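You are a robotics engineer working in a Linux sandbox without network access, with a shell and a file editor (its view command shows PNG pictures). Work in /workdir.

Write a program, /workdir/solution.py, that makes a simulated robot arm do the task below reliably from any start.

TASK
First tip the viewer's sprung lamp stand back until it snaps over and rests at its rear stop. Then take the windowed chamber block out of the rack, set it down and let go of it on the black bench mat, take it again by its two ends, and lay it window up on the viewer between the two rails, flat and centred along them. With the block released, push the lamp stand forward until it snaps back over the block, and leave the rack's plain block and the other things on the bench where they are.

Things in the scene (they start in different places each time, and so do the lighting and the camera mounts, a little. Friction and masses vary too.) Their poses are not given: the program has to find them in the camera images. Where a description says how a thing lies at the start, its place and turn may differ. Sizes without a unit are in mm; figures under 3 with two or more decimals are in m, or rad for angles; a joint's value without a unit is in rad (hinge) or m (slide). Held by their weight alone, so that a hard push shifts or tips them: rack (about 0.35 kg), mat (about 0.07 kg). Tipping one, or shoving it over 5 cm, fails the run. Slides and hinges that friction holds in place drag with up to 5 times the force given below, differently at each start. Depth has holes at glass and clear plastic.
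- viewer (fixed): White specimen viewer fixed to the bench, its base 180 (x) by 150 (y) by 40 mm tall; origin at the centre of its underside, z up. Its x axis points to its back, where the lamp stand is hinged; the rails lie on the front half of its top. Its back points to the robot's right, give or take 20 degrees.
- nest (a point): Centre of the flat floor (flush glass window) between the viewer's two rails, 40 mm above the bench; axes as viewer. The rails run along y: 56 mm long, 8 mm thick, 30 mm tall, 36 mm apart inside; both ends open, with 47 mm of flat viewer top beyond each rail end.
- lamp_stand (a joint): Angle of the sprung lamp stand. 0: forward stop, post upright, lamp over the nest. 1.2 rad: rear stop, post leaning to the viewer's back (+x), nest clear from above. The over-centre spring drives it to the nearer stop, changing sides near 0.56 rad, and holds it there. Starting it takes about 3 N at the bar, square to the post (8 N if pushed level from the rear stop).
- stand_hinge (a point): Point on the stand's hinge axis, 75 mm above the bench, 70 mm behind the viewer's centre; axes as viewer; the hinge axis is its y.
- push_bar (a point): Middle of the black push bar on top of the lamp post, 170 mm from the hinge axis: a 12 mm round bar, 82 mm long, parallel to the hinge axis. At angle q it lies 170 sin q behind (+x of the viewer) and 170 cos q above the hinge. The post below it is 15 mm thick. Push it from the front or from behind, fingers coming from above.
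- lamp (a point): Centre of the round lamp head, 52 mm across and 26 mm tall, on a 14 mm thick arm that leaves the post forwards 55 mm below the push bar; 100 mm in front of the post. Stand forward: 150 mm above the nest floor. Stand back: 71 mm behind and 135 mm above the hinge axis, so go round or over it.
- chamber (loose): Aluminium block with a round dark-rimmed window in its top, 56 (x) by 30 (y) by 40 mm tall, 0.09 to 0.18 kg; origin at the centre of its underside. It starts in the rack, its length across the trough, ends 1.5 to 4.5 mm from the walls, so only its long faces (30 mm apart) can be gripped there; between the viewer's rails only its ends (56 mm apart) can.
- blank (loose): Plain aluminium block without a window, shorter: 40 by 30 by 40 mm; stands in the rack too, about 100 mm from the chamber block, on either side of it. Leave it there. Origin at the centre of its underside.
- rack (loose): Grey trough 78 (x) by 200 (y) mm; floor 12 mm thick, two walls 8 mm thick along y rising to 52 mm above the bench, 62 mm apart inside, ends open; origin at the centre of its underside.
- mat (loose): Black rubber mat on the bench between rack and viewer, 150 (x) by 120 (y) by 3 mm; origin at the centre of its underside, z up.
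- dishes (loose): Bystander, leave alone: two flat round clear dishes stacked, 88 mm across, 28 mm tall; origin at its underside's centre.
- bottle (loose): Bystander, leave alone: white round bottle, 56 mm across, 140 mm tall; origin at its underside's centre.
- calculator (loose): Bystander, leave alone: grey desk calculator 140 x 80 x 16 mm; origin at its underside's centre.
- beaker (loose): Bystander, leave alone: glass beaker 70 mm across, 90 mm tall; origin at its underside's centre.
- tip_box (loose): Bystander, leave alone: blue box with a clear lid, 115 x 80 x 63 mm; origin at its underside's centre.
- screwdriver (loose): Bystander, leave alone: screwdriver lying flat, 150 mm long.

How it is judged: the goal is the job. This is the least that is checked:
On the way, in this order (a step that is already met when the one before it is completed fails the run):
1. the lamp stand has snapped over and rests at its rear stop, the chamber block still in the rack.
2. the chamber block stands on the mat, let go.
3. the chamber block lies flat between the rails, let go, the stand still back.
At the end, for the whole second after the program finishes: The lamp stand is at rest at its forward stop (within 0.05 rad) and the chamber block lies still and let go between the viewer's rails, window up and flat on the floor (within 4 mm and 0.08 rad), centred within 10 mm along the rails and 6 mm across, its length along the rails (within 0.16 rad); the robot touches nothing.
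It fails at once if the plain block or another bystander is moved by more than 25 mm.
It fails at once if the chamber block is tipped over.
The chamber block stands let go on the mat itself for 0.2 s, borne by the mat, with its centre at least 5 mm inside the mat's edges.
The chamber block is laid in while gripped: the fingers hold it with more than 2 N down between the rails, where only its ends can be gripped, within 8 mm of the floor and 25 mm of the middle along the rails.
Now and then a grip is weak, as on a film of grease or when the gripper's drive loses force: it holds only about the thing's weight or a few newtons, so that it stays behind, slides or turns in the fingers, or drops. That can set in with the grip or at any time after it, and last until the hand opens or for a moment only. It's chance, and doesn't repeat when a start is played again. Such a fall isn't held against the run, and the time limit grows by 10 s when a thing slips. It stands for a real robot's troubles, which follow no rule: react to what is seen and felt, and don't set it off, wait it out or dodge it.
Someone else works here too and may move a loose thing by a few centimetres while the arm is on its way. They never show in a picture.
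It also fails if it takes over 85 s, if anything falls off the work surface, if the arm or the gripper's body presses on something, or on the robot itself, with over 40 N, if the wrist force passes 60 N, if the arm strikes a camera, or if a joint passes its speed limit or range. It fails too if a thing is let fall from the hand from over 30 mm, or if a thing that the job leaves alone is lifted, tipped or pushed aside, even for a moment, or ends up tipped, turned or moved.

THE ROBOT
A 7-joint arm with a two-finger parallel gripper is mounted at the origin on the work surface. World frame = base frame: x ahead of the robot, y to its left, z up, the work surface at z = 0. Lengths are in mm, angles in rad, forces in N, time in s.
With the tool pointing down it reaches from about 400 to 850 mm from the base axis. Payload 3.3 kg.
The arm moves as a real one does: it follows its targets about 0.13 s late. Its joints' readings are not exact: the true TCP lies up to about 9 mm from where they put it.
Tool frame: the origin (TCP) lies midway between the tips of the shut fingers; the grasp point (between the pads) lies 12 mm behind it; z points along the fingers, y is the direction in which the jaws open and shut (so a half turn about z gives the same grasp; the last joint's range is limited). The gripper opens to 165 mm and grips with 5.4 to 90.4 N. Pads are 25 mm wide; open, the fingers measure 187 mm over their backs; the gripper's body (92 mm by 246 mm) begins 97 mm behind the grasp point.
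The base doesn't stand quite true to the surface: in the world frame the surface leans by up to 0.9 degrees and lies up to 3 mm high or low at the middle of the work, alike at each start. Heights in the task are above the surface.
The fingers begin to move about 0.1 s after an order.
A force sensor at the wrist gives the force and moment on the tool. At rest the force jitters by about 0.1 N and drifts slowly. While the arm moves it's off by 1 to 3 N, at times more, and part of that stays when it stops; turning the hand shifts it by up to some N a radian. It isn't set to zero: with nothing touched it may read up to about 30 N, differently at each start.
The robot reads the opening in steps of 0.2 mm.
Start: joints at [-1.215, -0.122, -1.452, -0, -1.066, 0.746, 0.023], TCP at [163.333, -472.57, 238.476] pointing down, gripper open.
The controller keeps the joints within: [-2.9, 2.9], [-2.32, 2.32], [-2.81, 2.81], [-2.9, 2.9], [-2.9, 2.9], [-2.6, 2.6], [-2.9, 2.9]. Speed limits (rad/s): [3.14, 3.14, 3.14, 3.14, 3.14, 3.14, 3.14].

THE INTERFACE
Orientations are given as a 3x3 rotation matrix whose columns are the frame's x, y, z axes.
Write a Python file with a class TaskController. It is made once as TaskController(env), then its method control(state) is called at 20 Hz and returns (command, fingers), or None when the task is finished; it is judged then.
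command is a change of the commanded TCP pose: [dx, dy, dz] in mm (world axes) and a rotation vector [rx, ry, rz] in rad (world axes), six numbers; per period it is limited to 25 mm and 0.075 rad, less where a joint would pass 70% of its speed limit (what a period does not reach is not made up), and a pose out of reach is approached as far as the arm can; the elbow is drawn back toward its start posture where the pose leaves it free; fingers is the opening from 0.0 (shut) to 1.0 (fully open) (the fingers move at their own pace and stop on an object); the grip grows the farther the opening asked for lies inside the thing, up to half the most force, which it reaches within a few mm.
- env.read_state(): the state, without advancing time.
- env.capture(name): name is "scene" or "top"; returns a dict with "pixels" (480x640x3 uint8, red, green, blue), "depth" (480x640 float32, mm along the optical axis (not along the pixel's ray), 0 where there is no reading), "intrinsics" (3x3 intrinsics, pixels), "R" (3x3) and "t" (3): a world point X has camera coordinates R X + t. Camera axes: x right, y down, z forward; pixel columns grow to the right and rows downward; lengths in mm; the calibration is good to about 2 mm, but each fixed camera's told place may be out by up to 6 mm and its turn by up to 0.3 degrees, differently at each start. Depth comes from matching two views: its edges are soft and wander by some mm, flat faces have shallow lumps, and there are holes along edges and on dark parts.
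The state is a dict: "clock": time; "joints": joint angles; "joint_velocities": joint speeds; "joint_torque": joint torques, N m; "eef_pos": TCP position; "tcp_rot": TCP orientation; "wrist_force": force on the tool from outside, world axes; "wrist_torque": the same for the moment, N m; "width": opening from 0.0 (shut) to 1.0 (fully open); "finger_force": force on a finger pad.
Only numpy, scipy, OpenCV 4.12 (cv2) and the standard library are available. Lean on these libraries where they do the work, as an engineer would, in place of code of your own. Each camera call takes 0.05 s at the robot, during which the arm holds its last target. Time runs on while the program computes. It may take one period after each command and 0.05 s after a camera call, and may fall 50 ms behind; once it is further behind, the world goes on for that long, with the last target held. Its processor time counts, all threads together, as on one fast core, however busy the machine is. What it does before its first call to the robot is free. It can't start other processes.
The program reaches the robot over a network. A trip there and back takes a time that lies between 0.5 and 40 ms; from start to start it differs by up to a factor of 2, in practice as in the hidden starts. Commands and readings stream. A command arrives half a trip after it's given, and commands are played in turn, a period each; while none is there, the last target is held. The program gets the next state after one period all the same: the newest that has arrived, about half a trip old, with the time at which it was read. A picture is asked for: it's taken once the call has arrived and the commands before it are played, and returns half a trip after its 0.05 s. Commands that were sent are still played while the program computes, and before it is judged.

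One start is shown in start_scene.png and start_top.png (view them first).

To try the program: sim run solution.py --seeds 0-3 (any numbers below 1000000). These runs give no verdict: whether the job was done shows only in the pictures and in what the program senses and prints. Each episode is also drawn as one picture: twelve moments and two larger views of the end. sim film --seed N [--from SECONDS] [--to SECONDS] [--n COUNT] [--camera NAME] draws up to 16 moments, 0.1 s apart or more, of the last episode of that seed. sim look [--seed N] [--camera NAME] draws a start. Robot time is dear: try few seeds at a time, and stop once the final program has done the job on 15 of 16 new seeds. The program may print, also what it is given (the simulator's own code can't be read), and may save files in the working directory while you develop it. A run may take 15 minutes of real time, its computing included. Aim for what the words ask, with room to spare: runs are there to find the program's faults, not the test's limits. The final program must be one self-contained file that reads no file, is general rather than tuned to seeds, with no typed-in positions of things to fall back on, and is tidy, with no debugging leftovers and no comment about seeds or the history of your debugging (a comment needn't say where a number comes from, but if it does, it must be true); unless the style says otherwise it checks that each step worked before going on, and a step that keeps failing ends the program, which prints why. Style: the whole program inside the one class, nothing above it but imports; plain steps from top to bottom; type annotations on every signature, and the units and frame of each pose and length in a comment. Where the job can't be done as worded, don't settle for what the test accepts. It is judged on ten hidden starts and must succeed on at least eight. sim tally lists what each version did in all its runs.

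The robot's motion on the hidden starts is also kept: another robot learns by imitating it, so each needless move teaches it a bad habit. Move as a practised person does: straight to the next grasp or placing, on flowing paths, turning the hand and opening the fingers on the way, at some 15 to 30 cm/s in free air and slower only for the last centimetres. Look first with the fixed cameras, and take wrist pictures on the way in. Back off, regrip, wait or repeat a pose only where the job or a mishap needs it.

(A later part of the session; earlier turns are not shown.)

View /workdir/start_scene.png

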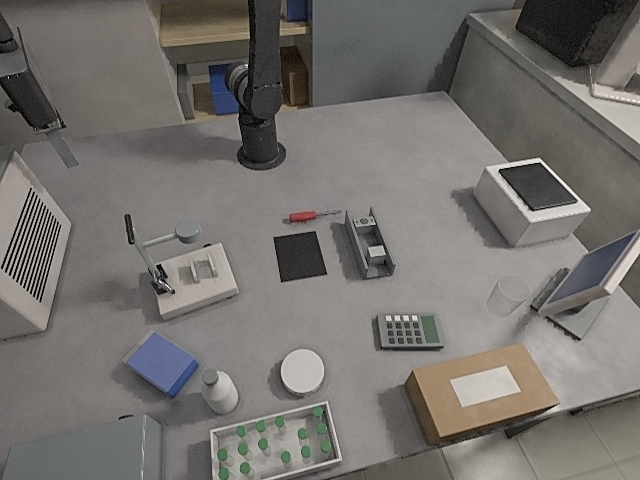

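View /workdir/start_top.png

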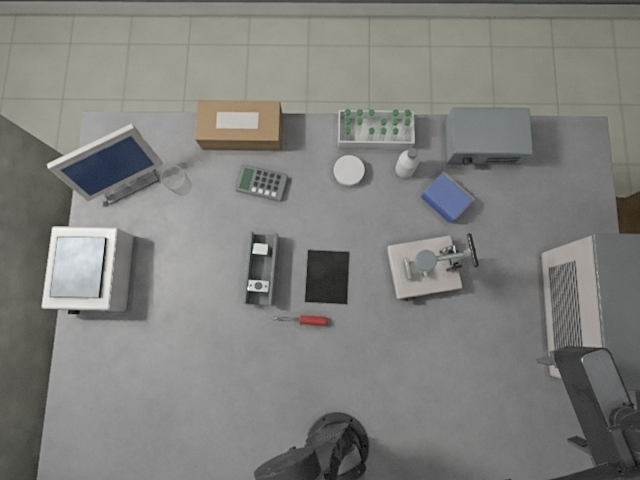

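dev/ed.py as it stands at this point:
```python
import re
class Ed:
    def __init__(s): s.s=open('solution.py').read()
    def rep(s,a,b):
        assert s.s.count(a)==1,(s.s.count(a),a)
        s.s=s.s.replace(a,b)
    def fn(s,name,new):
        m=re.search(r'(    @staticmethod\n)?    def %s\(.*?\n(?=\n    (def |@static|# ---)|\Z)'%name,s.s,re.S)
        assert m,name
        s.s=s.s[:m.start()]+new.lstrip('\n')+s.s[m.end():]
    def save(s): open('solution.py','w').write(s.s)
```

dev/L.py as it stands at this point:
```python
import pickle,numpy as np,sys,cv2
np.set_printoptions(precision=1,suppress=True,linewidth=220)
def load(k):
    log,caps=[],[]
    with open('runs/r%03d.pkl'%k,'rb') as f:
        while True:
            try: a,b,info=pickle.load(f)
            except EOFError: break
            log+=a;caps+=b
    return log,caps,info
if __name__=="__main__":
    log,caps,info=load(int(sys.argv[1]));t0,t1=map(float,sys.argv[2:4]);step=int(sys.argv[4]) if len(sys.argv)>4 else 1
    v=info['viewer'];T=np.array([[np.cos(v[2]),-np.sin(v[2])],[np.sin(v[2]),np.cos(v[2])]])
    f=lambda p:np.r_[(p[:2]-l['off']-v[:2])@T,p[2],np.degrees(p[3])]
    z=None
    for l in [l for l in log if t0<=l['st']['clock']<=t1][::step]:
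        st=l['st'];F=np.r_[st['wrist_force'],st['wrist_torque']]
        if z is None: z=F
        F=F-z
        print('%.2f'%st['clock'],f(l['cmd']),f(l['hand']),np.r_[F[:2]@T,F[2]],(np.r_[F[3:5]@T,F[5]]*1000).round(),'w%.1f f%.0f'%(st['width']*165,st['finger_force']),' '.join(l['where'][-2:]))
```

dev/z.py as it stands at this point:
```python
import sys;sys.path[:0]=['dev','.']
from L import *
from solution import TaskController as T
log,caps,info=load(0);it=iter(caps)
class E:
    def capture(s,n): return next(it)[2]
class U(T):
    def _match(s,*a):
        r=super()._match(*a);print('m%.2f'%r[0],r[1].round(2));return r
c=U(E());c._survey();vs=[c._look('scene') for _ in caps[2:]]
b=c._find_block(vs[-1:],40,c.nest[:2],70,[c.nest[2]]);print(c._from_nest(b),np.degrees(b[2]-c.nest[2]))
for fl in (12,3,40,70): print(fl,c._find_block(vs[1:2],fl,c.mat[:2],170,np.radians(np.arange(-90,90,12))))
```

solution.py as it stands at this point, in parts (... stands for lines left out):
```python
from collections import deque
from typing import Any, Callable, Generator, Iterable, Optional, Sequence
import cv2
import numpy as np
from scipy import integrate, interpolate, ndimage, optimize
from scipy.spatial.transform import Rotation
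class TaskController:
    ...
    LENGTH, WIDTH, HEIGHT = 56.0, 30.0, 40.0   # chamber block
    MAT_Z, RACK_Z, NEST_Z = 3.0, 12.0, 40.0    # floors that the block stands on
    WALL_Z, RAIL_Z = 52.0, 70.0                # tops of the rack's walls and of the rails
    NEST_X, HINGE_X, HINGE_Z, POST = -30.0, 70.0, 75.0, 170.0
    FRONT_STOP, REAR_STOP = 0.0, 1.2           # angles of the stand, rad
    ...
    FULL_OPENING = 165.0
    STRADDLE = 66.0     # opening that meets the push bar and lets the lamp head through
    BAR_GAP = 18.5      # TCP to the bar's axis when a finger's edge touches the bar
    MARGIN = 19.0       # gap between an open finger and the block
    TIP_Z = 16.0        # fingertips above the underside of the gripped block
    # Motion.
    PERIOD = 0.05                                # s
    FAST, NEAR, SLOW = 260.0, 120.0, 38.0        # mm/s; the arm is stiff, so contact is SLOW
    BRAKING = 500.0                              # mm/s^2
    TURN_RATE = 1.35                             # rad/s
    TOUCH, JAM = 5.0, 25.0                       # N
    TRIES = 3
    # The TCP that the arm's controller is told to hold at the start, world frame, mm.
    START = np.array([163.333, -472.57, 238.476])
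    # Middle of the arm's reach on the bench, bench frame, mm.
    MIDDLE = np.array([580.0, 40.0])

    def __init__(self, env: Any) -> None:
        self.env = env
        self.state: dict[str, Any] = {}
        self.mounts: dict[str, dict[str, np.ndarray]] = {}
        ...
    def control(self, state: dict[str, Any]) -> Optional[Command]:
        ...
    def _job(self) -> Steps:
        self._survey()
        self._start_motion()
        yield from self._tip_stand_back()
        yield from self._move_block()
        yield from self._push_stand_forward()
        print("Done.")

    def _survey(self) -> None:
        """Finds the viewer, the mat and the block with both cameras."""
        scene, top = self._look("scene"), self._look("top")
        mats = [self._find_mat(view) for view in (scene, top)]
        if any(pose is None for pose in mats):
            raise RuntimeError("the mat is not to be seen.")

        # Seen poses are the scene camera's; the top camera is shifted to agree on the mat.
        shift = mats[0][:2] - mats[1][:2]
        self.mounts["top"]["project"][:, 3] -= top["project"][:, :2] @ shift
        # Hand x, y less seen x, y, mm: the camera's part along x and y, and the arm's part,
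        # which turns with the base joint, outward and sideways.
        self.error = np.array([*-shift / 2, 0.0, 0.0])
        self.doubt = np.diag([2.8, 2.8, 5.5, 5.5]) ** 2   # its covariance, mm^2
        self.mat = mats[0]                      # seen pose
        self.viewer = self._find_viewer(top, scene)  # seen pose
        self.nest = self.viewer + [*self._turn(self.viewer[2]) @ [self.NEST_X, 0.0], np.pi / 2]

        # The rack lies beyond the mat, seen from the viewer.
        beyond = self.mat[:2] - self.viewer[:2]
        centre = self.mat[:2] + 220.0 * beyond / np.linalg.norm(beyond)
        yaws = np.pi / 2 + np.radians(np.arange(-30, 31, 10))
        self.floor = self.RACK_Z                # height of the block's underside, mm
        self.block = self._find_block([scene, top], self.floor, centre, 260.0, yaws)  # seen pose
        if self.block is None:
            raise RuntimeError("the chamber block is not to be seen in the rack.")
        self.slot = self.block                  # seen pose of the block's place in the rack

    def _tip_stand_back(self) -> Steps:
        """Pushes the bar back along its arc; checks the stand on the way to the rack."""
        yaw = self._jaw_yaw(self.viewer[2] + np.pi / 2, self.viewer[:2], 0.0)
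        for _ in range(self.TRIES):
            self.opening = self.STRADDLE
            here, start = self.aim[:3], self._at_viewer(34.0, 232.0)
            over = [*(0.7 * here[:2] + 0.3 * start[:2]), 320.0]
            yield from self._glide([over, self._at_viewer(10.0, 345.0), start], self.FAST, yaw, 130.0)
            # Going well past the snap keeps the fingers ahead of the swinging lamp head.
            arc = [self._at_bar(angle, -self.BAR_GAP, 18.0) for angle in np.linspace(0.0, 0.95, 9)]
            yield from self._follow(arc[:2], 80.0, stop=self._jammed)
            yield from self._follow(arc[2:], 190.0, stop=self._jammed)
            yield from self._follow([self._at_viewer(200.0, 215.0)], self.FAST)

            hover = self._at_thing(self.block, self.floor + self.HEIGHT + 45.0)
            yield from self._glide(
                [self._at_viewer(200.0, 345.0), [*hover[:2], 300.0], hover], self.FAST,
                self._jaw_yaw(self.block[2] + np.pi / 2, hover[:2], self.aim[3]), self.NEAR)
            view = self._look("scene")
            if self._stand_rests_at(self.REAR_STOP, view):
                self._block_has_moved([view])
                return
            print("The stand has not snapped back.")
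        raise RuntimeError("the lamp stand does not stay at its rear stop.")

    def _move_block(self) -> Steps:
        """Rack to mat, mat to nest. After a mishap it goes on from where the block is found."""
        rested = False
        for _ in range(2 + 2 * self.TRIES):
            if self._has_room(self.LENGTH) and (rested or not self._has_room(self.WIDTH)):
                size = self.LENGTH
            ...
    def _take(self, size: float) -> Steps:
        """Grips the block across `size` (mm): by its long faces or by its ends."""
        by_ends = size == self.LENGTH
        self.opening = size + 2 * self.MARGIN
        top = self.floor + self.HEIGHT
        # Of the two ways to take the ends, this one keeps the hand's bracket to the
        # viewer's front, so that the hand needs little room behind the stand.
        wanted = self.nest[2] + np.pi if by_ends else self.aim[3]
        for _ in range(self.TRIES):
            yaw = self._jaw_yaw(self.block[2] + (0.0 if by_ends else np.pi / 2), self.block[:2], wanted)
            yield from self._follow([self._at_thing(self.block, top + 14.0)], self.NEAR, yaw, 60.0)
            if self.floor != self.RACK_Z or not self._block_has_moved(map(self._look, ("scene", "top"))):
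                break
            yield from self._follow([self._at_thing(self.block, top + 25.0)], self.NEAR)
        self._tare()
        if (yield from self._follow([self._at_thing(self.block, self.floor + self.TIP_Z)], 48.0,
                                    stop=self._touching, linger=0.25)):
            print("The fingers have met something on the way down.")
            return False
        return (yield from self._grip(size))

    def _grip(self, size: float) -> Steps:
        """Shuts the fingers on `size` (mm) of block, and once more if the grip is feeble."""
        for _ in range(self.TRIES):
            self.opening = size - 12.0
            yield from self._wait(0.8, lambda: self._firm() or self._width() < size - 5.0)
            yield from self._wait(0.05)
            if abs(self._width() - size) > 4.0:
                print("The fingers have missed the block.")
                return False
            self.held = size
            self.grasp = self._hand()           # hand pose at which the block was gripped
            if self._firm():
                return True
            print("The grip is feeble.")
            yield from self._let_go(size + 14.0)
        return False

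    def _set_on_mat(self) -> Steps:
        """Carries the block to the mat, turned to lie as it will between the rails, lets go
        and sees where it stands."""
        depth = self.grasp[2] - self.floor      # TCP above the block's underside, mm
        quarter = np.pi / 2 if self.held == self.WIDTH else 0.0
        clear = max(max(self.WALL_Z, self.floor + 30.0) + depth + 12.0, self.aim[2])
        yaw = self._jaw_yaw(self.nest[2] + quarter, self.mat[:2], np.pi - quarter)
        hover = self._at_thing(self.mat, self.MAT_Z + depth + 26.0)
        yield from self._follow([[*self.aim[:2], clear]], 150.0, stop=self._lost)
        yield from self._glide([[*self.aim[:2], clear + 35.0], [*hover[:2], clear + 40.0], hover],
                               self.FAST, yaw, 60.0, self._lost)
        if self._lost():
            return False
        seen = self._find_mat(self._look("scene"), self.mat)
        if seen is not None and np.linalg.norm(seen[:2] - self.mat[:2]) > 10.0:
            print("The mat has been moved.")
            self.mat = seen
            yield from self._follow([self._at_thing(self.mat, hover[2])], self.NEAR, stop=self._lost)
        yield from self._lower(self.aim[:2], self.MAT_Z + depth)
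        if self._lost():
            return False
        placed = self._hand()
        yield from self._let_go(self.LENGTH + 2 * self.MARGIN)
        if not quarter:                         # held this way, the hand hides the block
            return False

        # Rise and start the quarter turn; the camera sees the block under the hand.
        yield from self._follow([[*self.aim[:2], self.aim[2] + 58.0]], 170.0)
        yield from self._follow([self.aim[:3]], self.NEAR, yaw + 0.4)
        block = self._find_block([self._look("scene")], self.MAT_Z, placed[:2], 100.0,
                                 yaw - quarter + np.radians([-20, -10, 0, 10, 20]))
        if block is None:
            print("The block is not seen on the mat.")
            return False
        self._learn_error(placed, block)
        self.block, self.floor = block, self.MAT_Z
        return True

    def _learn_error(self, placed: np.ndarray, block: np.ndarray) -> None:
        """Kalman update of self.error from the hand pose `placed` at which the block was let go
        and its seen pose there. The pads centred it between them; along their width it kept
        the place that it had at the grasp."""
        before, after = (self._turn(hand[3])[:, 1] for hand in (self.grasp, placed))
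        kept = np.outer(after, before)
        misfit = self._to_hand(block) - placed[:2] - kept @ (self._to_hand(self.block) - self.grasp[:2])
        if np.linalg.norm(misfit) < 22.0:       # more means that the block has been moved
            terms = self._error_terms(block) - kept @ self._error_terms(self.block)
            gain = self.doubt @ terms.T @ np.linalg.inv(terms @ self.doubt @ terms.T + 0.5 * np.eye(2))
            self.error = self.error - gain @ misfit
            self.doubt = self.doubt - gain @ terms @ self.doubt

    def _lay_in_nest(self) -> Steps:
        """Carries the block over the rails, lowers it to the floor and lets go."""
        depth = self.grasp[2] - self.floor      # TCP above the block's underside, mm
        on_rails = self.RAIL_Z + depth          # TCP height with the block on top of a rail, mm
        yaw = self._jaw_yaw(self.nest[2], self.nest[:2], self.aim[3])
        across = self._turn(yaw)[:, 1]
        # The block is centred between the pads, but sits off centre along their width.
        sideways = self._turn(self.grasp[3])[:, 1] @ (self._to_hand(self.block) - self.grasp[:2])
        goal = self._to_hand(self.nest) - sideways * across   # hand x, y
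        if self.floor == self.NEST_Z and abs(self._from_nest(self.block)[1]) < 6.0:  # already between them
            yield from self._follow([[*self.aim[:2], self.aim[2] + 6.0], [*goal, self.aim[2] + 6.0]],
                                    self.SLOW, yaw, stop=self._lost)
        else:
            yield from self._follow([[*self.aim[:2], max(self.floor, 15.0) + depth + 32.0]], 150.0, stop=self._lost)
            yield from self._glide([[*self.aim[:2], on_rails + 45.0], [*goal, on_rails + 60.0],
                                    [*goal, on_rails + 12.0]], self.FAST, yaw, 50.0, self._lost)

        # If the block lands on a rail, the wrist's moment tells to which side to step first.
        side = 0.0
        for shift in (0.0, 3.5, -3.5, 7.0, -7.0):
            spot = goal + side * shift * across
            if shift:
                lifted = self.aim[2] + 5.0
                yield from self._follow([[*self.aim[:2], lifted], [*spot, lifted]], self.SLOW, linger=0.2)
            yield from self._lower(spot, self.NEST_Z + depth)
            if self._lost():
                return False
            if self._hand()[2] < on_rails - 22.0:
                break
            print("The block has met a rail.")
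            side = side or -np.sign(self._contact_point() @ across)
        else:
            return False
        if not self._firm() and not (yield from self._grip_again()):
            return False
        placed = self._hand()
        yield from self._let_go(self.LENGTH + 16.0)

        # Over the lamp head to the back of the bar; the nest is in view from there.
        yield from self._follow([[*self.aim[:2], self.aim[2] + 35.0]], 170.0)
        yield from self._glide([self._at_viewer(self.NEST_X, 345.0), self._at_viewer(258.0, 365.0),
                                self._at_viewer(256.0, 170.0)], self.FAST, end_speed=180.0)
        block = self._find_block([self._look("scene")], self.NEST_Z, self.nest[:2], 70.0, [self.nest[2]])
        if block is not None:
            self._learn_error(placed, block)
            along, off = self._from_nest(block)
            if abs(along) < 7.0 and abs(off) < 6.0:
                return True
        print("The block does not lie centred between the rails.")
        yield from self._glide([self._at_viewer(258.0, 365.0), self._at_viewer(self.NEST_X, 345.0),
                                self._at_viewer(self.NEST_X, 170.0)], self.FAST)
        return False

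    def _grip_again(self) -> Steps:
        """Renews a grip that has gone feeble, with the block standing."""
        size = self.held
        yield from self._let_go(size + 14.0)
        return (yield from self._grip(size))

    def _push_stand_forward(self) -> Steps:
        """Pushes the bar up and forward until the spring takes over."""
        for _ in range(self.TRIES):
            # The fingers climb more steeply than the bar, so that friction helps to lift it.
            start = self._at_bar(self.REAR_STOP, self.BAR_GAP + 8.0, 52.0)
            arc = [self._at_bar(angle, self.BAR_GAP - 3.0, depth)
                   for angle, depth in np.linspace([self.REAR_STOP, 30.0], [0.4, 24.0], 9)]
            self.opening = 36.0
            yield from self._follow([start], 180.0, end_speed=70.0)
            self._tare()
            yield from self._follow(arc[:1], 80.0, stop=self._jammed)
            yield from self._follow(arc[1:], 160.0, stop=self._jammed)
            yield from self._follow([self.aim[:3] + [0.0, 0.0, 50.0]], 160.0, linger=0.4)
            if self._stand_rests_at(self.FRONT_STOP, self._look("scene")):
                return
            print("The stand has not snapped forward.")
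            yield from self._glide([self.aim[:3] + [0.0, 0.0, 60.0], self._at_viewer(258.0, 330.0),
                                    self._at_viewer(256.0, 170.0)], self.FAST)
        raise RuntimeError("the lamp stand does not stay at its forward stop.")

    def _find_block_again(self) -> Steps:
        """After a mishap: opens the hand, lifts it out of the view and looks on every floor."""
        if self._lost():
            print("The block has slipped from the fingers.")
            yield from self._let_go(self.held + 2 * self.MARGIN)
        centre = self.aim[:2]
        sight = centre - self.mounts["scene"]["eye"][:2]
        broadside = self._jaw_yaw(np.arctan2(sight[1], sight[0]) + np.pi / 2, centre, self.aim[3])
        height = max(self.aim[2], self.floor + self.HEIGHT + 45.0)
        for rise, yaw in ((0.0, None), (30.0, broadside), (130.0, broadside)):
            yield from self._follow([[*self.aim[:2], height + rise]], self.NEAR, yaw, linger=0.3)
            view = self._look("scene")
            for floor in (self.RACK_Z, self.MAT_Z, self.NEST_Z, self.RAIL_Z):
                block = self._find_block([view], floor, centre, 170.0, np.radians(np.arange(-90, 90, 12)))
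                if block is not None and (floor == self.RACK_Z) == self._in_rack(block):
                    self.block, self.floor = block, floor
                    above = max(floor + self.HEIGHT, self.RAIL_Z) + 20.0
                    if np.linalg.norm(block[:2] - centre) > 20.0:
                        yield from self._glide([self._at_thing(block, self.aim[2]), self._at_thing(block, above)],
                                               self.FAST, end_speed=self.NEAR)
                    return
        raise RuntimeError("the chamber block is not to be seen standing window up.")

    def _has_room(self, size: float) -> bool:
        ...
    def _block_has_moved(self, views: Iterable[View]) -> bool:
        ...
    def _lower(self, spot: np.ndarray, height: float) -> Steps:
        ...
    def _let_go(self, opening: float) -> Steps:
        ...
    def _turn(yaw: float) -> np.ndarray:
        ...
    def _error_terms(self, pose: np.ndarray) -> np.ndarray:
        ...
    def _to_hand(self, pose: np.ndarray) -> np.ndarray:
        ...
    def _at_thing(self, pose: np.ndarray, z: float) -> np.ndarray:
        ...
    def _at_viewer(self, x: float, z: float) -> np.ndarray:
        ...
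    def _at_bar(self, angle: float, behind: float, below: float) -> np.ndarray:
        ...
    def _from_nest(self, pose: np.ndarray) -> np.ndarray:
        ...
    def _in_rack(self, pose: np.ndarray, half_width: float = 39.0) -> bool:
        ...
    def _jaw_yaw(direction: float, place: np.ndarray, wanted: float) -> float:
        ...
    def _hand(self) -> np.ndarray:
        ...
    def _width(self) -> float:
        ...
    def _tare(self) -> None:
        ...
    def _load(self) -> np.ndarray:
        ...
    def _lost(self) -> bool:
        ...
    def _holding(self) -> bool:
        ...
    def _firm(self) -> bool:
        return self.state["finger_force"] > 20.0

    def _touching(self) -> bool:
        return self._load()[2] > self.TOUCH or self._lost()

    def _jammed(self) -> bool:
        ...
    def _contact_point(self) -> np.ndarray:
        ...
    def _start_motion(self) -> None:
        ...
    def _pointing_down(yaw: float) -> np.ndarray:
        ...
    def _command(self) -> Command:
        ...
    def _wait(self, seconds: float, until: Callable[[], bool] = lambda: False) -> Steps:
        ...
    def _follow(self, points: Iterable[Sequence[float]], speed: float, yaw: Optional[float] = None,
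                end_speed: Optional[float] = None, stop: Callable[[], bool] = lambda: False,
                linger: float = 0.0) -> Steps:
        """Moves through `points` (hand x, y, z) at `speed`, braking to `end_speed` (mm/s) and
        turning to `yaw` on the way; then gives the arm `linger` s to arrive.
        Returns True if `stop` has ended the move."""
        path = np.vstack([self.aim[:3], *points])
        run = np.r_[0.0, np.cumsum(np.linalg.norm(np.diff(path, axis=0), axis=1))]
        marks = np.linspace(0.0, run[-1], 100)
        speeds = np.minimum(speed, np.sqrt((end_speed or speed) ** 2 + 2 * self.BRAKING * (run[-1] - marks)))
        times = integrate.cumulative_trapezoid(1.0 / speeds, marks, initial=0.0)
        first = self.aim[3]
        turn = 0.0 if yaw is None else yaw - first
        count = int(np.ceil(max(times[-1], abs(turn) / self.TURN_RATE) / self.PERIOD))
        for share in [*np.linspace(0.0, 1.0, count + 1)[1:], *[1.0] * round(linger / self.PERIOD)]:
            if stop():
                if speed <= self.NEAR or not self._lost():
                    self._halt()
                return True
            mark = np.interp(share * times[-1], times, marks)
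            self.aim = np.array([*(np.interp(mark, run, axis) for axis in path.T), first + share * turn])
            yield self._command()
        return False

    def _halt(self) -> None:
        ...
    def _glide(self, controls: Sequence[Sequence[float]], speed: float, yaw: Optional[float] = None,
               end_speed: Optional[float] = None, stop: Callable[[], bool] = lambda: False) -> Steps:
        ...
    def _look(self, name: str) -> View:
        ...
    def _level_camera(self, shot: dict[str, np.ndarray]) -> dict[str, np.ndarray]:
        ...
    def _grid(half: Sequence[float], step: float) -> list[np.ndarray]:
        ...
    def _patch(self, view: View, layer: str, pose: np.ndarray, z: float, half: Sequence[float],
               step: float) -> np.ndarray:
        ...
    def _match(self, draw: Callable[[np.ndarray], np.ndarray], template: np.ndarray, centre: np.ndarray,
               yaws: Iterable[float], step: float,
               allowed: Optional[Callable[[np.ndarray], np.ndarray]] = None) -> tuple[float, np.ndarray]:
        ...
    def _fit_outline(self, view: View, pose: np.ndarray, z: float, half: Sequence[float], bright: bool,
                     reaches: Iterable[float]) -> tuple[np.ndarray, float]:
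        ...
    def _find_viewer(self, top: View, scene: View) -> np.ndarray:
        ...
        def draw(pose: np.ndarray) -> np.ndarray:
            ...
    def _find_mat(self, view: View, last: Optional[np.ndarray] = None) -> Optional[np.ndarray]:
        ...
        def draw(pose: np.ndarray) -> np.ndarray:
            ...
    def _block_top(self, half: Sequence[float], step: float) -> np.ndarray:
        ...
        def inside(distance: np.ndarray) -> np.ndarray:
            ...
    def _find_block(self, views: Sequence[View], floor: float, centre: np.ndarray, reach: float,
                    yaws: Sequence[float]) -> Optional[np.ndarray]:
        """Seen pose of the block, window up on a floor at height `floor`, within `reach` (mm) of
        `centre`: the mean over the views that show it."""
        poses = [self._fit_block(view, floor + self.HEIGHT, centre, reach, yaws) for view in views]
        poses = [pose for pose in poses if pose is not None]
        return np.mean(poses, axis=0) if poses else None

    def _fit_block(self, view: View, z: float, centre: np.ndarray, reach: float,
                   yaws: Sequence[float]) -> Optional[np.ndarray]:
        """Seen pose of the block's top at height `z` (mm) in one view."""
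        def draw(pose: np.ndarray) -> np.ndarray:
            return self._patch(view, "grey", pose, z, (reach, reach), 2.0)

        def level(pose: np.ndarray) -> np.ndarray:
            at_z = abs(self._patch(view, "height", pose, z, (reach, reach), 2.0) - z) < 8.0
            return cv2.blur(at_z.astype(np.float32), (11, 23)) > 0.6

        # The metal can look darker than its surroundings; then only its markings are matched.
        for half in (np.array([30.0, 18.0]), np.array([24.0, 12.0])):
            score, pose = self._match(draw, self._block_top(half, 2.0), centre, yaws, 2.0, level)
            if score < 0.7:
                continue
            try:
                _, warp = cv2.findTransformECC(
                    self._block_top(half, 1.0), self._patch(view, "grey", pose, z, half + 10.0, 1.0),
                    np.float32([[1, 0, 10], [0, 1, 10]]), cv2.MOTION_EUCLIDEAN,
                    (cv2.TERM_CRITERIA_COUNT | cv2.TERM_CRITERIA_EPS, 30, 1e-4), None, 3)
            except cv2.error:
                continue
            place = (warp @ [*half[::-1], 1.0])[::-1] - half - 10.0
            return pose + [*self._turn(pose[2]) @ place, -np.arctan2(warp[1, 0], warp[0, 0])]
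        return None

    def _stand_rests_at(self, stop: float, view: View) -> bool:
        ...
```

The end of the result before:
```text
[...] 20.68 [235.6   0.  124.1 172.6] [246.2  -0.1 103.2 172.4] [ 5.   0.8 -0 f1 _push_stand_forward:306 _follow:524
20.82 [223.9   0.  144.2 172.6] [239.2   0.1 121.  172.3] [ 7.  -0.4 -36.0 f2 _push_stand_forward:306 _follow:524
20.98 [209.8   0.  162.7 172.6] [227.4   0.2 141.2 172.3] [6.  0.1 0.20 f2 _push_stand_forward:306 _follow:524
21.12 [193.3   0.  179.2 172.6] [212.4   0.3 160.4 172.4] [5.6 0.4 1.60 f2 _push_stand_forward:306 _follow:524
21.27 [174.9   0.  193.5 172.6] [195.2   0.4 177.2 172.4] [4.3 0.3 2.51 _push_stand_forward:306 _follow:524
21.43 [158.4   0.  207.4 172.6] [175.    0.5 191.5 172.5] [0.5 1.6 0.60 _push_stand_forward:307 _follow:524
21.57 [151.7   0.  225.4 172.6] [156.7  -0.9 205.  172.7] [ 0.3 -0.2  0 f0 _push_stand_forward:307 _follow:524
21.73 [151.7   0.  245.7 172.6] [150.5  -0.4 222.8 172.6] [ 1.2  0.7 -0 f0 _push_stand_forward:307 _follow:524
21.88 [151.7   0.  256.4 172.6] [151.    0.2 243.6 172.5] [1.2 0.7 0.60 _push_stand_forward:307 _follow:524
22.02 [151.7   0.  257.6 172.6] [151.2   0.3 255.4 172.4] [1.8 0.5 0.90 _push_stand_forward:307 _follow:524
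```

```bash
cd /workdir; python3 - <<'E'
import sys;sys.path.insert(0,'dev')
from ed import Ed
e=Ed()
e.rep("TURN_RATE = 1.35 ","TURN_RATE = 1.42 ")
e.rep('''    # Middle of the arm''','''    # The arm's readings fall short of the TCP's distance from the base by about this much, mm.
    SHORTFALL = 7.0
    # Middle of the arm''')
e.rep("np.array([*-shift / 2, 0.0, 0.0])","np.array([*-shift / 2, -self.SHORTFALL, 0.0])")
e.rep("[2.8, 2.8, 5.5, 5.5]","[3.0, 3.0, 2.5, 2.5]")
e.rep("np.linalg.norm(misfit) < 22.0: ","np.linalg.norm(misfit) < 18.0: ")
e.fn('_tip_stand_back','''
    def _tip_stand_back(self) -> Steps:
        """Pushes the bar back along its arc; checks the stand on the way to the rack."""
        yaw = self._jaw_yaw(self.viewer[2] + np.pi / 2, self.viewer[:2], 0.0)
        self.opening = self.STRADDLE
        for _ in range(self.TRIES):
            start = self._at_viewer(31.0, 232.0)
            over = [*(0.7 * self.aim[:2] + 0.3 * start[:2]), 320.0]
            yield from self._glide([over, self._at_viewer(0.0, 345.0), start], self.FAST, yaw, 130.0)
            # Going well past the snap keeps the fingers ahead of the swinging lamp head.
            arc = [self._at_bar(angle, -self.BAR_GAP, 18.0) for angle in np.linspace(0.0, 0.95, 9)]
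            self._tare()
            if not (yield from self._follow(arc[:2], 90.0, stop=self._jammed)):
                yield from self._follow(arc[2:], 190.0, stop=self._jammed)
            yield from self._follow([self.aim[:3] + [0.0, 0.0, 60.0]], self.FAST)

            hover = self._at_thing(self.block, self.floor + self.HEIGHT + 45.0)
            yield from self._glide([self.aim[:3] + [0.0, 0.0, 130.0], [*hover[:2], 300.0], hover], self.FAST,
                                   self._jaw_yaw(self.block[2] + np.pi / 2, hover[:2], self.aim[3]), self.NEAR)
            view = self._look("scene")
            if self._stand_rests_at(self.REAR_STOP, view):
                self._block_has_moved(view)
                return
            print("The stand has not snapped back.")
        raise RuntimeError("the lamp stand does not stay at its rear stop.")
''')
e.rep('''self._block_has_moved(map(self._look, ("scene", "top"))):''','''self._block_has_moved(self._look("scene")):''')
e.fn('_block_has_moved','''
    def _block_has_moved(self, scene: View) -> bool:
        """Follows the block in the rack. If the hand hides it from both cameras, it counts as in place."""
        yaws = self.block[2] + np.radians([-20, -10, 0, 10, 20])
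        seen = self._find_block([scene], self.floor, self.block[:2], 100.0, yaws)
        if seen is None:
            seen = self._find_block([self._look("top")], self.floor, self.block[:2], 100.0, yaws)
        if seen is None or (np.linalg.norm(seen[:2] - self.block[:2]) < 5.0 and abs(seen[2] - self.block[2]) < 0.08):
            return False
        print("The block has been moved.")
        self.block = self.slot = seen
        return True
''')
e.rep('''                print("The fingers have missed the block.")
''','''                print("The fingers have missed the block.")
                self.opening = size + 2 * self.MARGIN
                yield from self._wait(0.35)
''')
e.fn('_grip_again','''
    def _grip_again(self, floor: float) -> Steps:
        """Renews a poor grip on the block, which stands on a floor at height `floor` (mm)."""
        size = self.held
        yield from self._let_go(size + 14.0)
        self._tare()
        yield from self._follow([[*self.aim[:2], floor + self.TIP_Z]], self.SLOW, stop=self._touching, linger=0.15)
        return (yield from self._grip(size))

    def _carry(self, clear: float, controls: Sequence[Sequence[float]], yaw: float) -> Steps:
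        """Lifts the block straight up to TCP height `clear` (mm) and glides on by `controls`
        (hand x, y, z) to `yaw`. If the grip weakens before the block has left its place, it is
        set back and gripped afresh. Returns whether the block has come along."""
        def slipping() -> bool:
            in_place = np.linalg.norm(self._hand()[:2] - self.grasp[:2]) < 4.0
            return self._lost() or (in_place and not self._firm())

        for _ in range(self.TRIES):
            if not ((yield from self._follow([[*self.aim[:2], clear]], 160.0, stop=slipping))
                    or (yield from self._glide(controls, self.FAST, yaw, 55.0, slipping))):
                return True
            if self._lost():
                break
            print("The grip has weakened.")
            yield from self._follow([[*self.grasp[:2], self.aim[2]]], self.SLOW, self.grasp[3])
            self._tare()
            yield from self._follow([self.grasp[:3]], 48.0, stop=self._touching, linger=0.15)
            if self._lost() or not (yield from self._grip_again(self.floor)):
                break
        return False
''')
e.rep('''        clear = max(max(self.WALL_Z, self.floor + 30.0) + depth + 12.0, self.aim[2])
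''','''        clear = max(self.WALL_Z + depth + 20.0, self.aim[2] + 50.0)
''')
e.rep('''        yield from self._follow([[*self.aim[:2], clear]], 150.0, stop=self._lost)
        yield from self._glide([[*self.aim[:2], clear + 35.0], [*hover[:2], clear + 40.0], hover],
                               self.FAST, yaw, 60.0, self._lost)
        if self._lost():
            return False
''','''        if not (yield from self._carry(clear, [[*self.aim[:2], clear + 22.0], [*hover[:2], clear + 22.0], hover], yaw)):
            return False
''')
e.rep('''        else:
            yield from self._follow([[*self.aim[:2], max(self.floor, 15.0) + depth + 32.0]], 150.0, stop=self._lost)
            yield from self._glide([[*self.aim[:2], on_rails + 45.0], [*goal, on_rails + 60.0],
                                    [*goal, on_rails + 12.0]], self.FAST, yaw, 50.0, self._lost)
''','''        elif not (yield from self._carry(
                max(self.floor, 15.0) + depth + 32.0,
                [[*self.aim[:2], on_rails + 45.0], [*goal, on_rails + 55.0], [*goal, on_rails + 12.0]], yaw)):
            return False
''')
e.rep("[*spot, lifted]], self.SLOW, linger=0.2)","[*spot, lifted]], self.SLOW, linger=0.15)")
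e.rep("< on_rails - 22.0:","< on_rails - 4.0:")
e.rep('''        if not self._firm() and not (yield from self._grip_again()):
            return False
''','''        if not self._firm() or self._hand()[2] > self.NEST_Z + depth + 5.0:
            print("The block has shifted in the fingers.")
            if not (yield from self._grip_again(self.NEST_Z)):
                return False
''')
e.rep('''        yield from self._glide([self._at_viewer(self.NEST_X, 345.0), self._at_viewer(258.0, 365.0),
                                self._at_viewer(256.0, 170.0)], self.FAST, end_speed=180.0)
        block = self._find_block([self._look("scene")], self.NEST_Z, self.nest[:2], 70.0, [self.nest[2]])
        if block is not None:
            self._learn_error(placed, block)
            along, off = self._from_nest(block)
            if abs(along) < 7.0 and abs(off) < 6.0:
                return True
''','''        yield from self._glide([self._at_viewer(self.NEST_X, 335.0), self._at_viewer(262.0, 355.0),
                                self._at_viewer(260.0, 170.0)], self.FAST, end_speed=180.0)
        if self._nest_is_filled(self._look("scene"), placed):
            return True
''')
e.rep('''[self._at_viewer(258.0, 365.0), self._at_viewer(self.NEST_X, 345.0),''','''[self._at_viewer(262.0, 355.0), self._at_viewer(self.NEST_X, 335.0),''')
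e.rep('''    def _grip_again(''','''    def _nest_is_filled(self, view: View, placed: np.ndarray) -> bool:
        """Whether the block, let go at the hand pose `placed`, lies centred between the rails."""
        block = self._find_block([view], self.NEST_Z, self.nest[:2], 70.0, [self.nest[2]])
        if block is None:                       # glare can hide its markings, but not its height
            top = self.NEST_Z + self.HEIGHT
            return bool(np.mean(abs(self._patch(view, "height", self.nest, top, (22.0, 10.0), 2.0) - top) < 7.0) > 0.85)
        self._learn_error(placed, block)
        return bool((abs(self._from_nest(block)) < [7.0, 6.0]).all())

    def _grip_again(''')
e.fn('_push_stand_forward','''
    def _push_stand_forward(self) -> Steps:
        """Pushes the bar up and forward until the spring takes over."""
        self.opening = 36.0
        for _ in range(self.TRIES):
            # The fingers meet the bar climbing as steeply as it will, so that friction cannot lock it.
            start = self._at_bar(self.REAR_STOP, self.BAR_GAP + 8.0, 52.0)
            arc = [self._at_bar(angle, self.BAR_GAP - 3.0, below)
                   for angle, below in np.linspace([self.REAR_STOP, 30.0], [0.4, 24.0], 9)]
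            self._tare()
            if not ((yield from self._follow([start], 180.0, end_speed=70.0, stop=self._jammed))
                    or (yield from self._follow(arc[:1], 80.0, stop=self._jammed))):
                yield from self._follow(arc[1:], 160.0, stop=self._jammed)
            yield from self._follow([self.aim[:3] + [0.0, 0.0, 50.0]], 160.0, linger=0.5)
            if self._stand_rests_at(self.FRONT_STOP, self._look("scene")):
                return
            print("The stand has not snapped forward.")
            yield from self._glide([self.aim[:3] + [0.0, 0.0, 60.0], self._at_viewer(262.0, 330.0),
                                    self._at_viewer(260.0, 170.0)], self.FAST)
        raise RuntimeError("the lamp stand does not stay at its forward stop.")
''')
e.rep("self.floor + self.HEIGHT + 45.0)\n        for rise, yaw in ((0.0, None), (30.0, broadside), (130.0, broadside)):","self.floor + self.HEIGHT + 85.0)\n        for rise, yaw in ((0.0, None), (0.0, broadside), (120.0, broadside)):")
e.rep("height + rise]], self.NEAR, yaw, linger=0.3)","height + rise]], 180.0, yaw, linger=0.3)")
e.rep('["finger_force"] > 20.0','["finger_force"] > 30.0')
e.rep("> self.TOUCH or self._lost()","> self.TOUCH or self._jammed() or self._lost()")
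e.rep("count = int(np.ceil(max(times[-1], abs(turn) / self.TURN_RATE) / self.PERIOD))","early = 0.88                            # share of the time after which the turn is complete\n        count = int(np.ceil(max(times[-1], abs(turn) / self.TURN_RATE / early) / self.PERIOD))")
e.rep("            self.aim = np.array([*(np.interp(mark, run, axis) for axis in path.T), first + share * turn])","            self.aim = np.array([*(np.interp(mark, run, axis) for axis in path.T),\n                                 first + min(share / early, 1.0) * turn])")
e.rep('''        poses = [self._fit_block(view, floor + self.HEIGHT, centre, reach, yaws) for view in views]
        poses = [pose for pose in poses if pose is not None]
        return np.mean(poses, axis=0) if poses else None
''','''        fits = [self._fit_block(view, floor + self.HEIGHT, centre, reach, yaws) for view in views]
        fits = sorted(filter(None, fits), key=lambda fit: -fit[0])
        poses = [pose for _, pose in fits if np.linalg.norm(pose[:2] - fits[0][1][:2]) < 10.0]
        return np.mean(poses, axis=0) if poses else None
''')
e.rep("the mean over the views that show it.","the mean over the views that agree with the clearest one.")
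e.rep('''                   yaws: Sequence[float]) -> Optional[np.ndarray]:
        """Seen pose of the block's top''','''                   yaws: Sequence[float]) -> Optional[tuple[float, np.ndarray]]:
        """Correlation and seen pose of the block's top''')
e.rep("return pose + [*self._turn(pose[2]) @ place, -np","return score, pose + [*self._turn(pose[2]) @ place, -np")
e.save()
E
cat > dev/z.py <<'E'
import sys;sys.path[:0]=['dev','.']
from L import *
from solution import TaskController as T
for k in map(int,sys.argv[1:]):
    log,caps,info=load(k);it=iter(caps)
    class E:
        def capture(s,n): return next(it)[2]
    sc=[]
    class U(T):
        def _fit_block(s,*a):
            r=super()._fit_block(*a);sc.append(r and round(r[0],2));return r
    c=U(E());c._survey();vs=[c._look(x[1]) for x in caps[2:]]
    out=[]
    for v,stop in ((vs[0],1.2),(vs[0],0),(vs[-1],0),(vs[-1],1.2)):
        post, arm = np.array([np.sin(stop), np.cos(stop)]), np.array([-np.cos(stop), np.sin(stop)])
        x, z = np.array([70,75]) + 115.0 * post + 100.0 * arm
        h=c._patch(v,"height",c.viewer + [*c._turn(c.viewer[2]) @ [x, 0.0], 0.0], z, (14.0, 14.0), 2.0)
        out.append((round(float(np.mean(abs(h - z - 12.0) < 22.0)),2),round(float(np.nanmedian(h)-z))))
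    c._find_block(vs[:1],12,c.block[:2],100,[c.block[2]]);c._find_block(vs[-2:-1],40,c.nest[:2],70,[c.nest[2]])
    print(k,out,sc,[round(float(np.mean(abs(c._patch(v,"height",c.nest,80,(22.,10.),2.)-80)<7)),2) for v in (vs[0],vs[-2])])
E
python3 dev/z.py 1 2 4 5 6 7 8; python3 dev/mk.py; sim run dev/run.py --seeds 10-13 | grep -v "^seed.*drawn"
```

```text
1 [(0.93, 16), (0.0, -191), (0.98, 11), (0.0, -210)] [0.86, 0.87, 0.9, 0.72] [0.0, 1.0]
2 [(0.76, 18), (0.0, -191), (0.99, 13), (0.0, -211)] [0.84, 0.9, 0.83, 0.81] [0.0, 0.97]
4 [(0.92, 16), (0.0, -191), (0.98, 11), (0.0, -211)] [0.85, 0.9, 0.86, 0.85] [0.0, 1.0]
5 [(0.86, 18), (0.0, -189), (1.0, 13), (0.0, -210)] [0.89, 0.87, 0.92, 0.93] [0.0, 0.91]
6 [(0.91, 18), (0.0, -190), (1.0, 13), (0.0, -211)] [0.72, 0.94, 0.74, 0.94] [0.0, 0.96]
7 [(0.87, 16), (0.0, -190), (1.0, 12), (0.0, -209)] [0.74, 0.94, 0.76, 0.83] [0.0, 0.99]
8 [(0.8, 16), (0.0, -181), (1.0, 13), (0.0, -209)] [0.88, 0.88, 0.88, 0.74] [0.0, 0.89]
seed 10: ran (22.97 s, 0.05 s of it while the program computed)
  peaks (forces smoothed over 0.04 s; joint_speed as a share of its limit): {'wrist_N': 23.45, 'joint_speed': 0.59}
  printed:
    runs/r010.pkl
    0.00 block 12.0 [395.7 231.8  99.3] 
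    0.00 viewer [ 476.9 -209.4 -102.3] mat [464.1  40.1  -4.8] block [395.7 231.8  99.3] off [-2.4 -2.2 -7.   0. ]
    6.31 block 12.0 [394.5 232.1  99.9] 
    6.66 block 12.0 None 
    6.66 block 12.0 None 
    9.62 mat [464.   40.1  -4.7]
    11.37 block 3.0 [466.7  42.8 -12.2] 
    11.37 error [-2.2 -4.3 -6.7 -1.5]
    18.92 block 40.0 [ 483.2 -181.6  -13.2] ('nest err', array([ 0.3, -1.6]))
    18.92 error [-0.6 -3.6 -8.3 -1.8]
    Done.
seed 11: ran (25.11 s, 0.07 s of it while the program computed)
  peaks (forces smoothed over 0.04 s; joint_speed as a share of its limit): {'wrist_N': 20.16, 'joint_speed': 0.56}
  printed:
    runs/r012.pkl
    0.00 block 12.0 [447.5 472.6  79.5] 
    0.00 viewer [ 488.5  -15.6 -105.8] mat [524.  233.    8.3] block [447.5 472.6  79.5] off [-2.7  1.7 -7.   0. ]
    7.03 block 12.0 None 
    7.03 block 12.0 None 
    7.43 block 12.0 None 
    7.43 block 12.0 None 
    The grip has weakened.
    11.64 mat [523.8 233.    8.5]
    13.49 block 3.0 [516.3 231.1 -17.9] 
    13.49 error [-0.1  3.4 -4.4 -0.1]
    21.05 block 40.0 [496.5  14.  -14.5] ('nest err', array([-0.4,  0.7]))
    21.05 error [-0.7  2.9 -3.6 -0. ]
    Done.
seed 12: ran (23.67 s, 0.05 s of it while the program computed)
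  peaks (forces smoothed over 0.04 s; joint_speed as a share of its limit): {'wrist_N': 14.07, 'joint_speed': 0.55}
  printed:
    runs/r009.pkl
    0.00 block 12.0 [489.8 412.9  79.1] 
    0.00 viewer [ 525.3   13.2 -101.2] mat [580.4 202.3   2.8] block [489.8 412.9  79.1] off [-0.7  0.8 -7.   0. ]
    6.86 block 12.0 [488.6 413.7  79.5] 
    7.21 block 12.0 [488.9 413.6  78.8] 
    10.37 mat [580.4 202.4   2.8]
    12.22 block 3.0 [583.3 203.2 -11.9] 
    12.22 error [-1.  -0.2 -7.5 -0.5]
    19.62 block 40.0 [529.4  42.6 -12.1] ('nest err', array([-1.6, -0.4]))
    19.62 error [ 0.7 -1.6 -8.   0.7]
    Done.
seed 13: ran (25.04 s, 0.06 s of it while the program computed)
  peaks (forces smoothed over 0.04 s; joint_speed as a share of its limit): {'wrist_N': 17.74, 'joint_speed': 0.59}; upsets: ['mat was moved 32 mm at 5.8 s']
  printed:
    runs/r011.pkl
    0.00 block 12.0 [401.7 375.5  77.5] 
    0.00 viewer [501.2 -84.1 -98.3] mat [450.6 131.6  -4.4] block [401.7 375.5  77.5] off [ 3.1  0.6 -7.   0. ]
    6.82 block 12.0 [401.9 376.   78.7] 
    7.17 block 12.0 None 
    7.17 block 12.0 None 
    10.43 mat [433.2 105.   -4.5]
    The mat has been moved.
    12.58 block 3.0 [437.  106.4  -8.2] 
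    12.58 error [ 2.4 -0.5 -7.7 -0.6]
    The grip has weakened.
    20.98 block 40.0 [503.1 -55.   -9.4] ('nest err', array([-2.3, -0.9]))
    20.98 error [ 5.1 -2.4 -8.7  1.2]
    Done.
4 run
```

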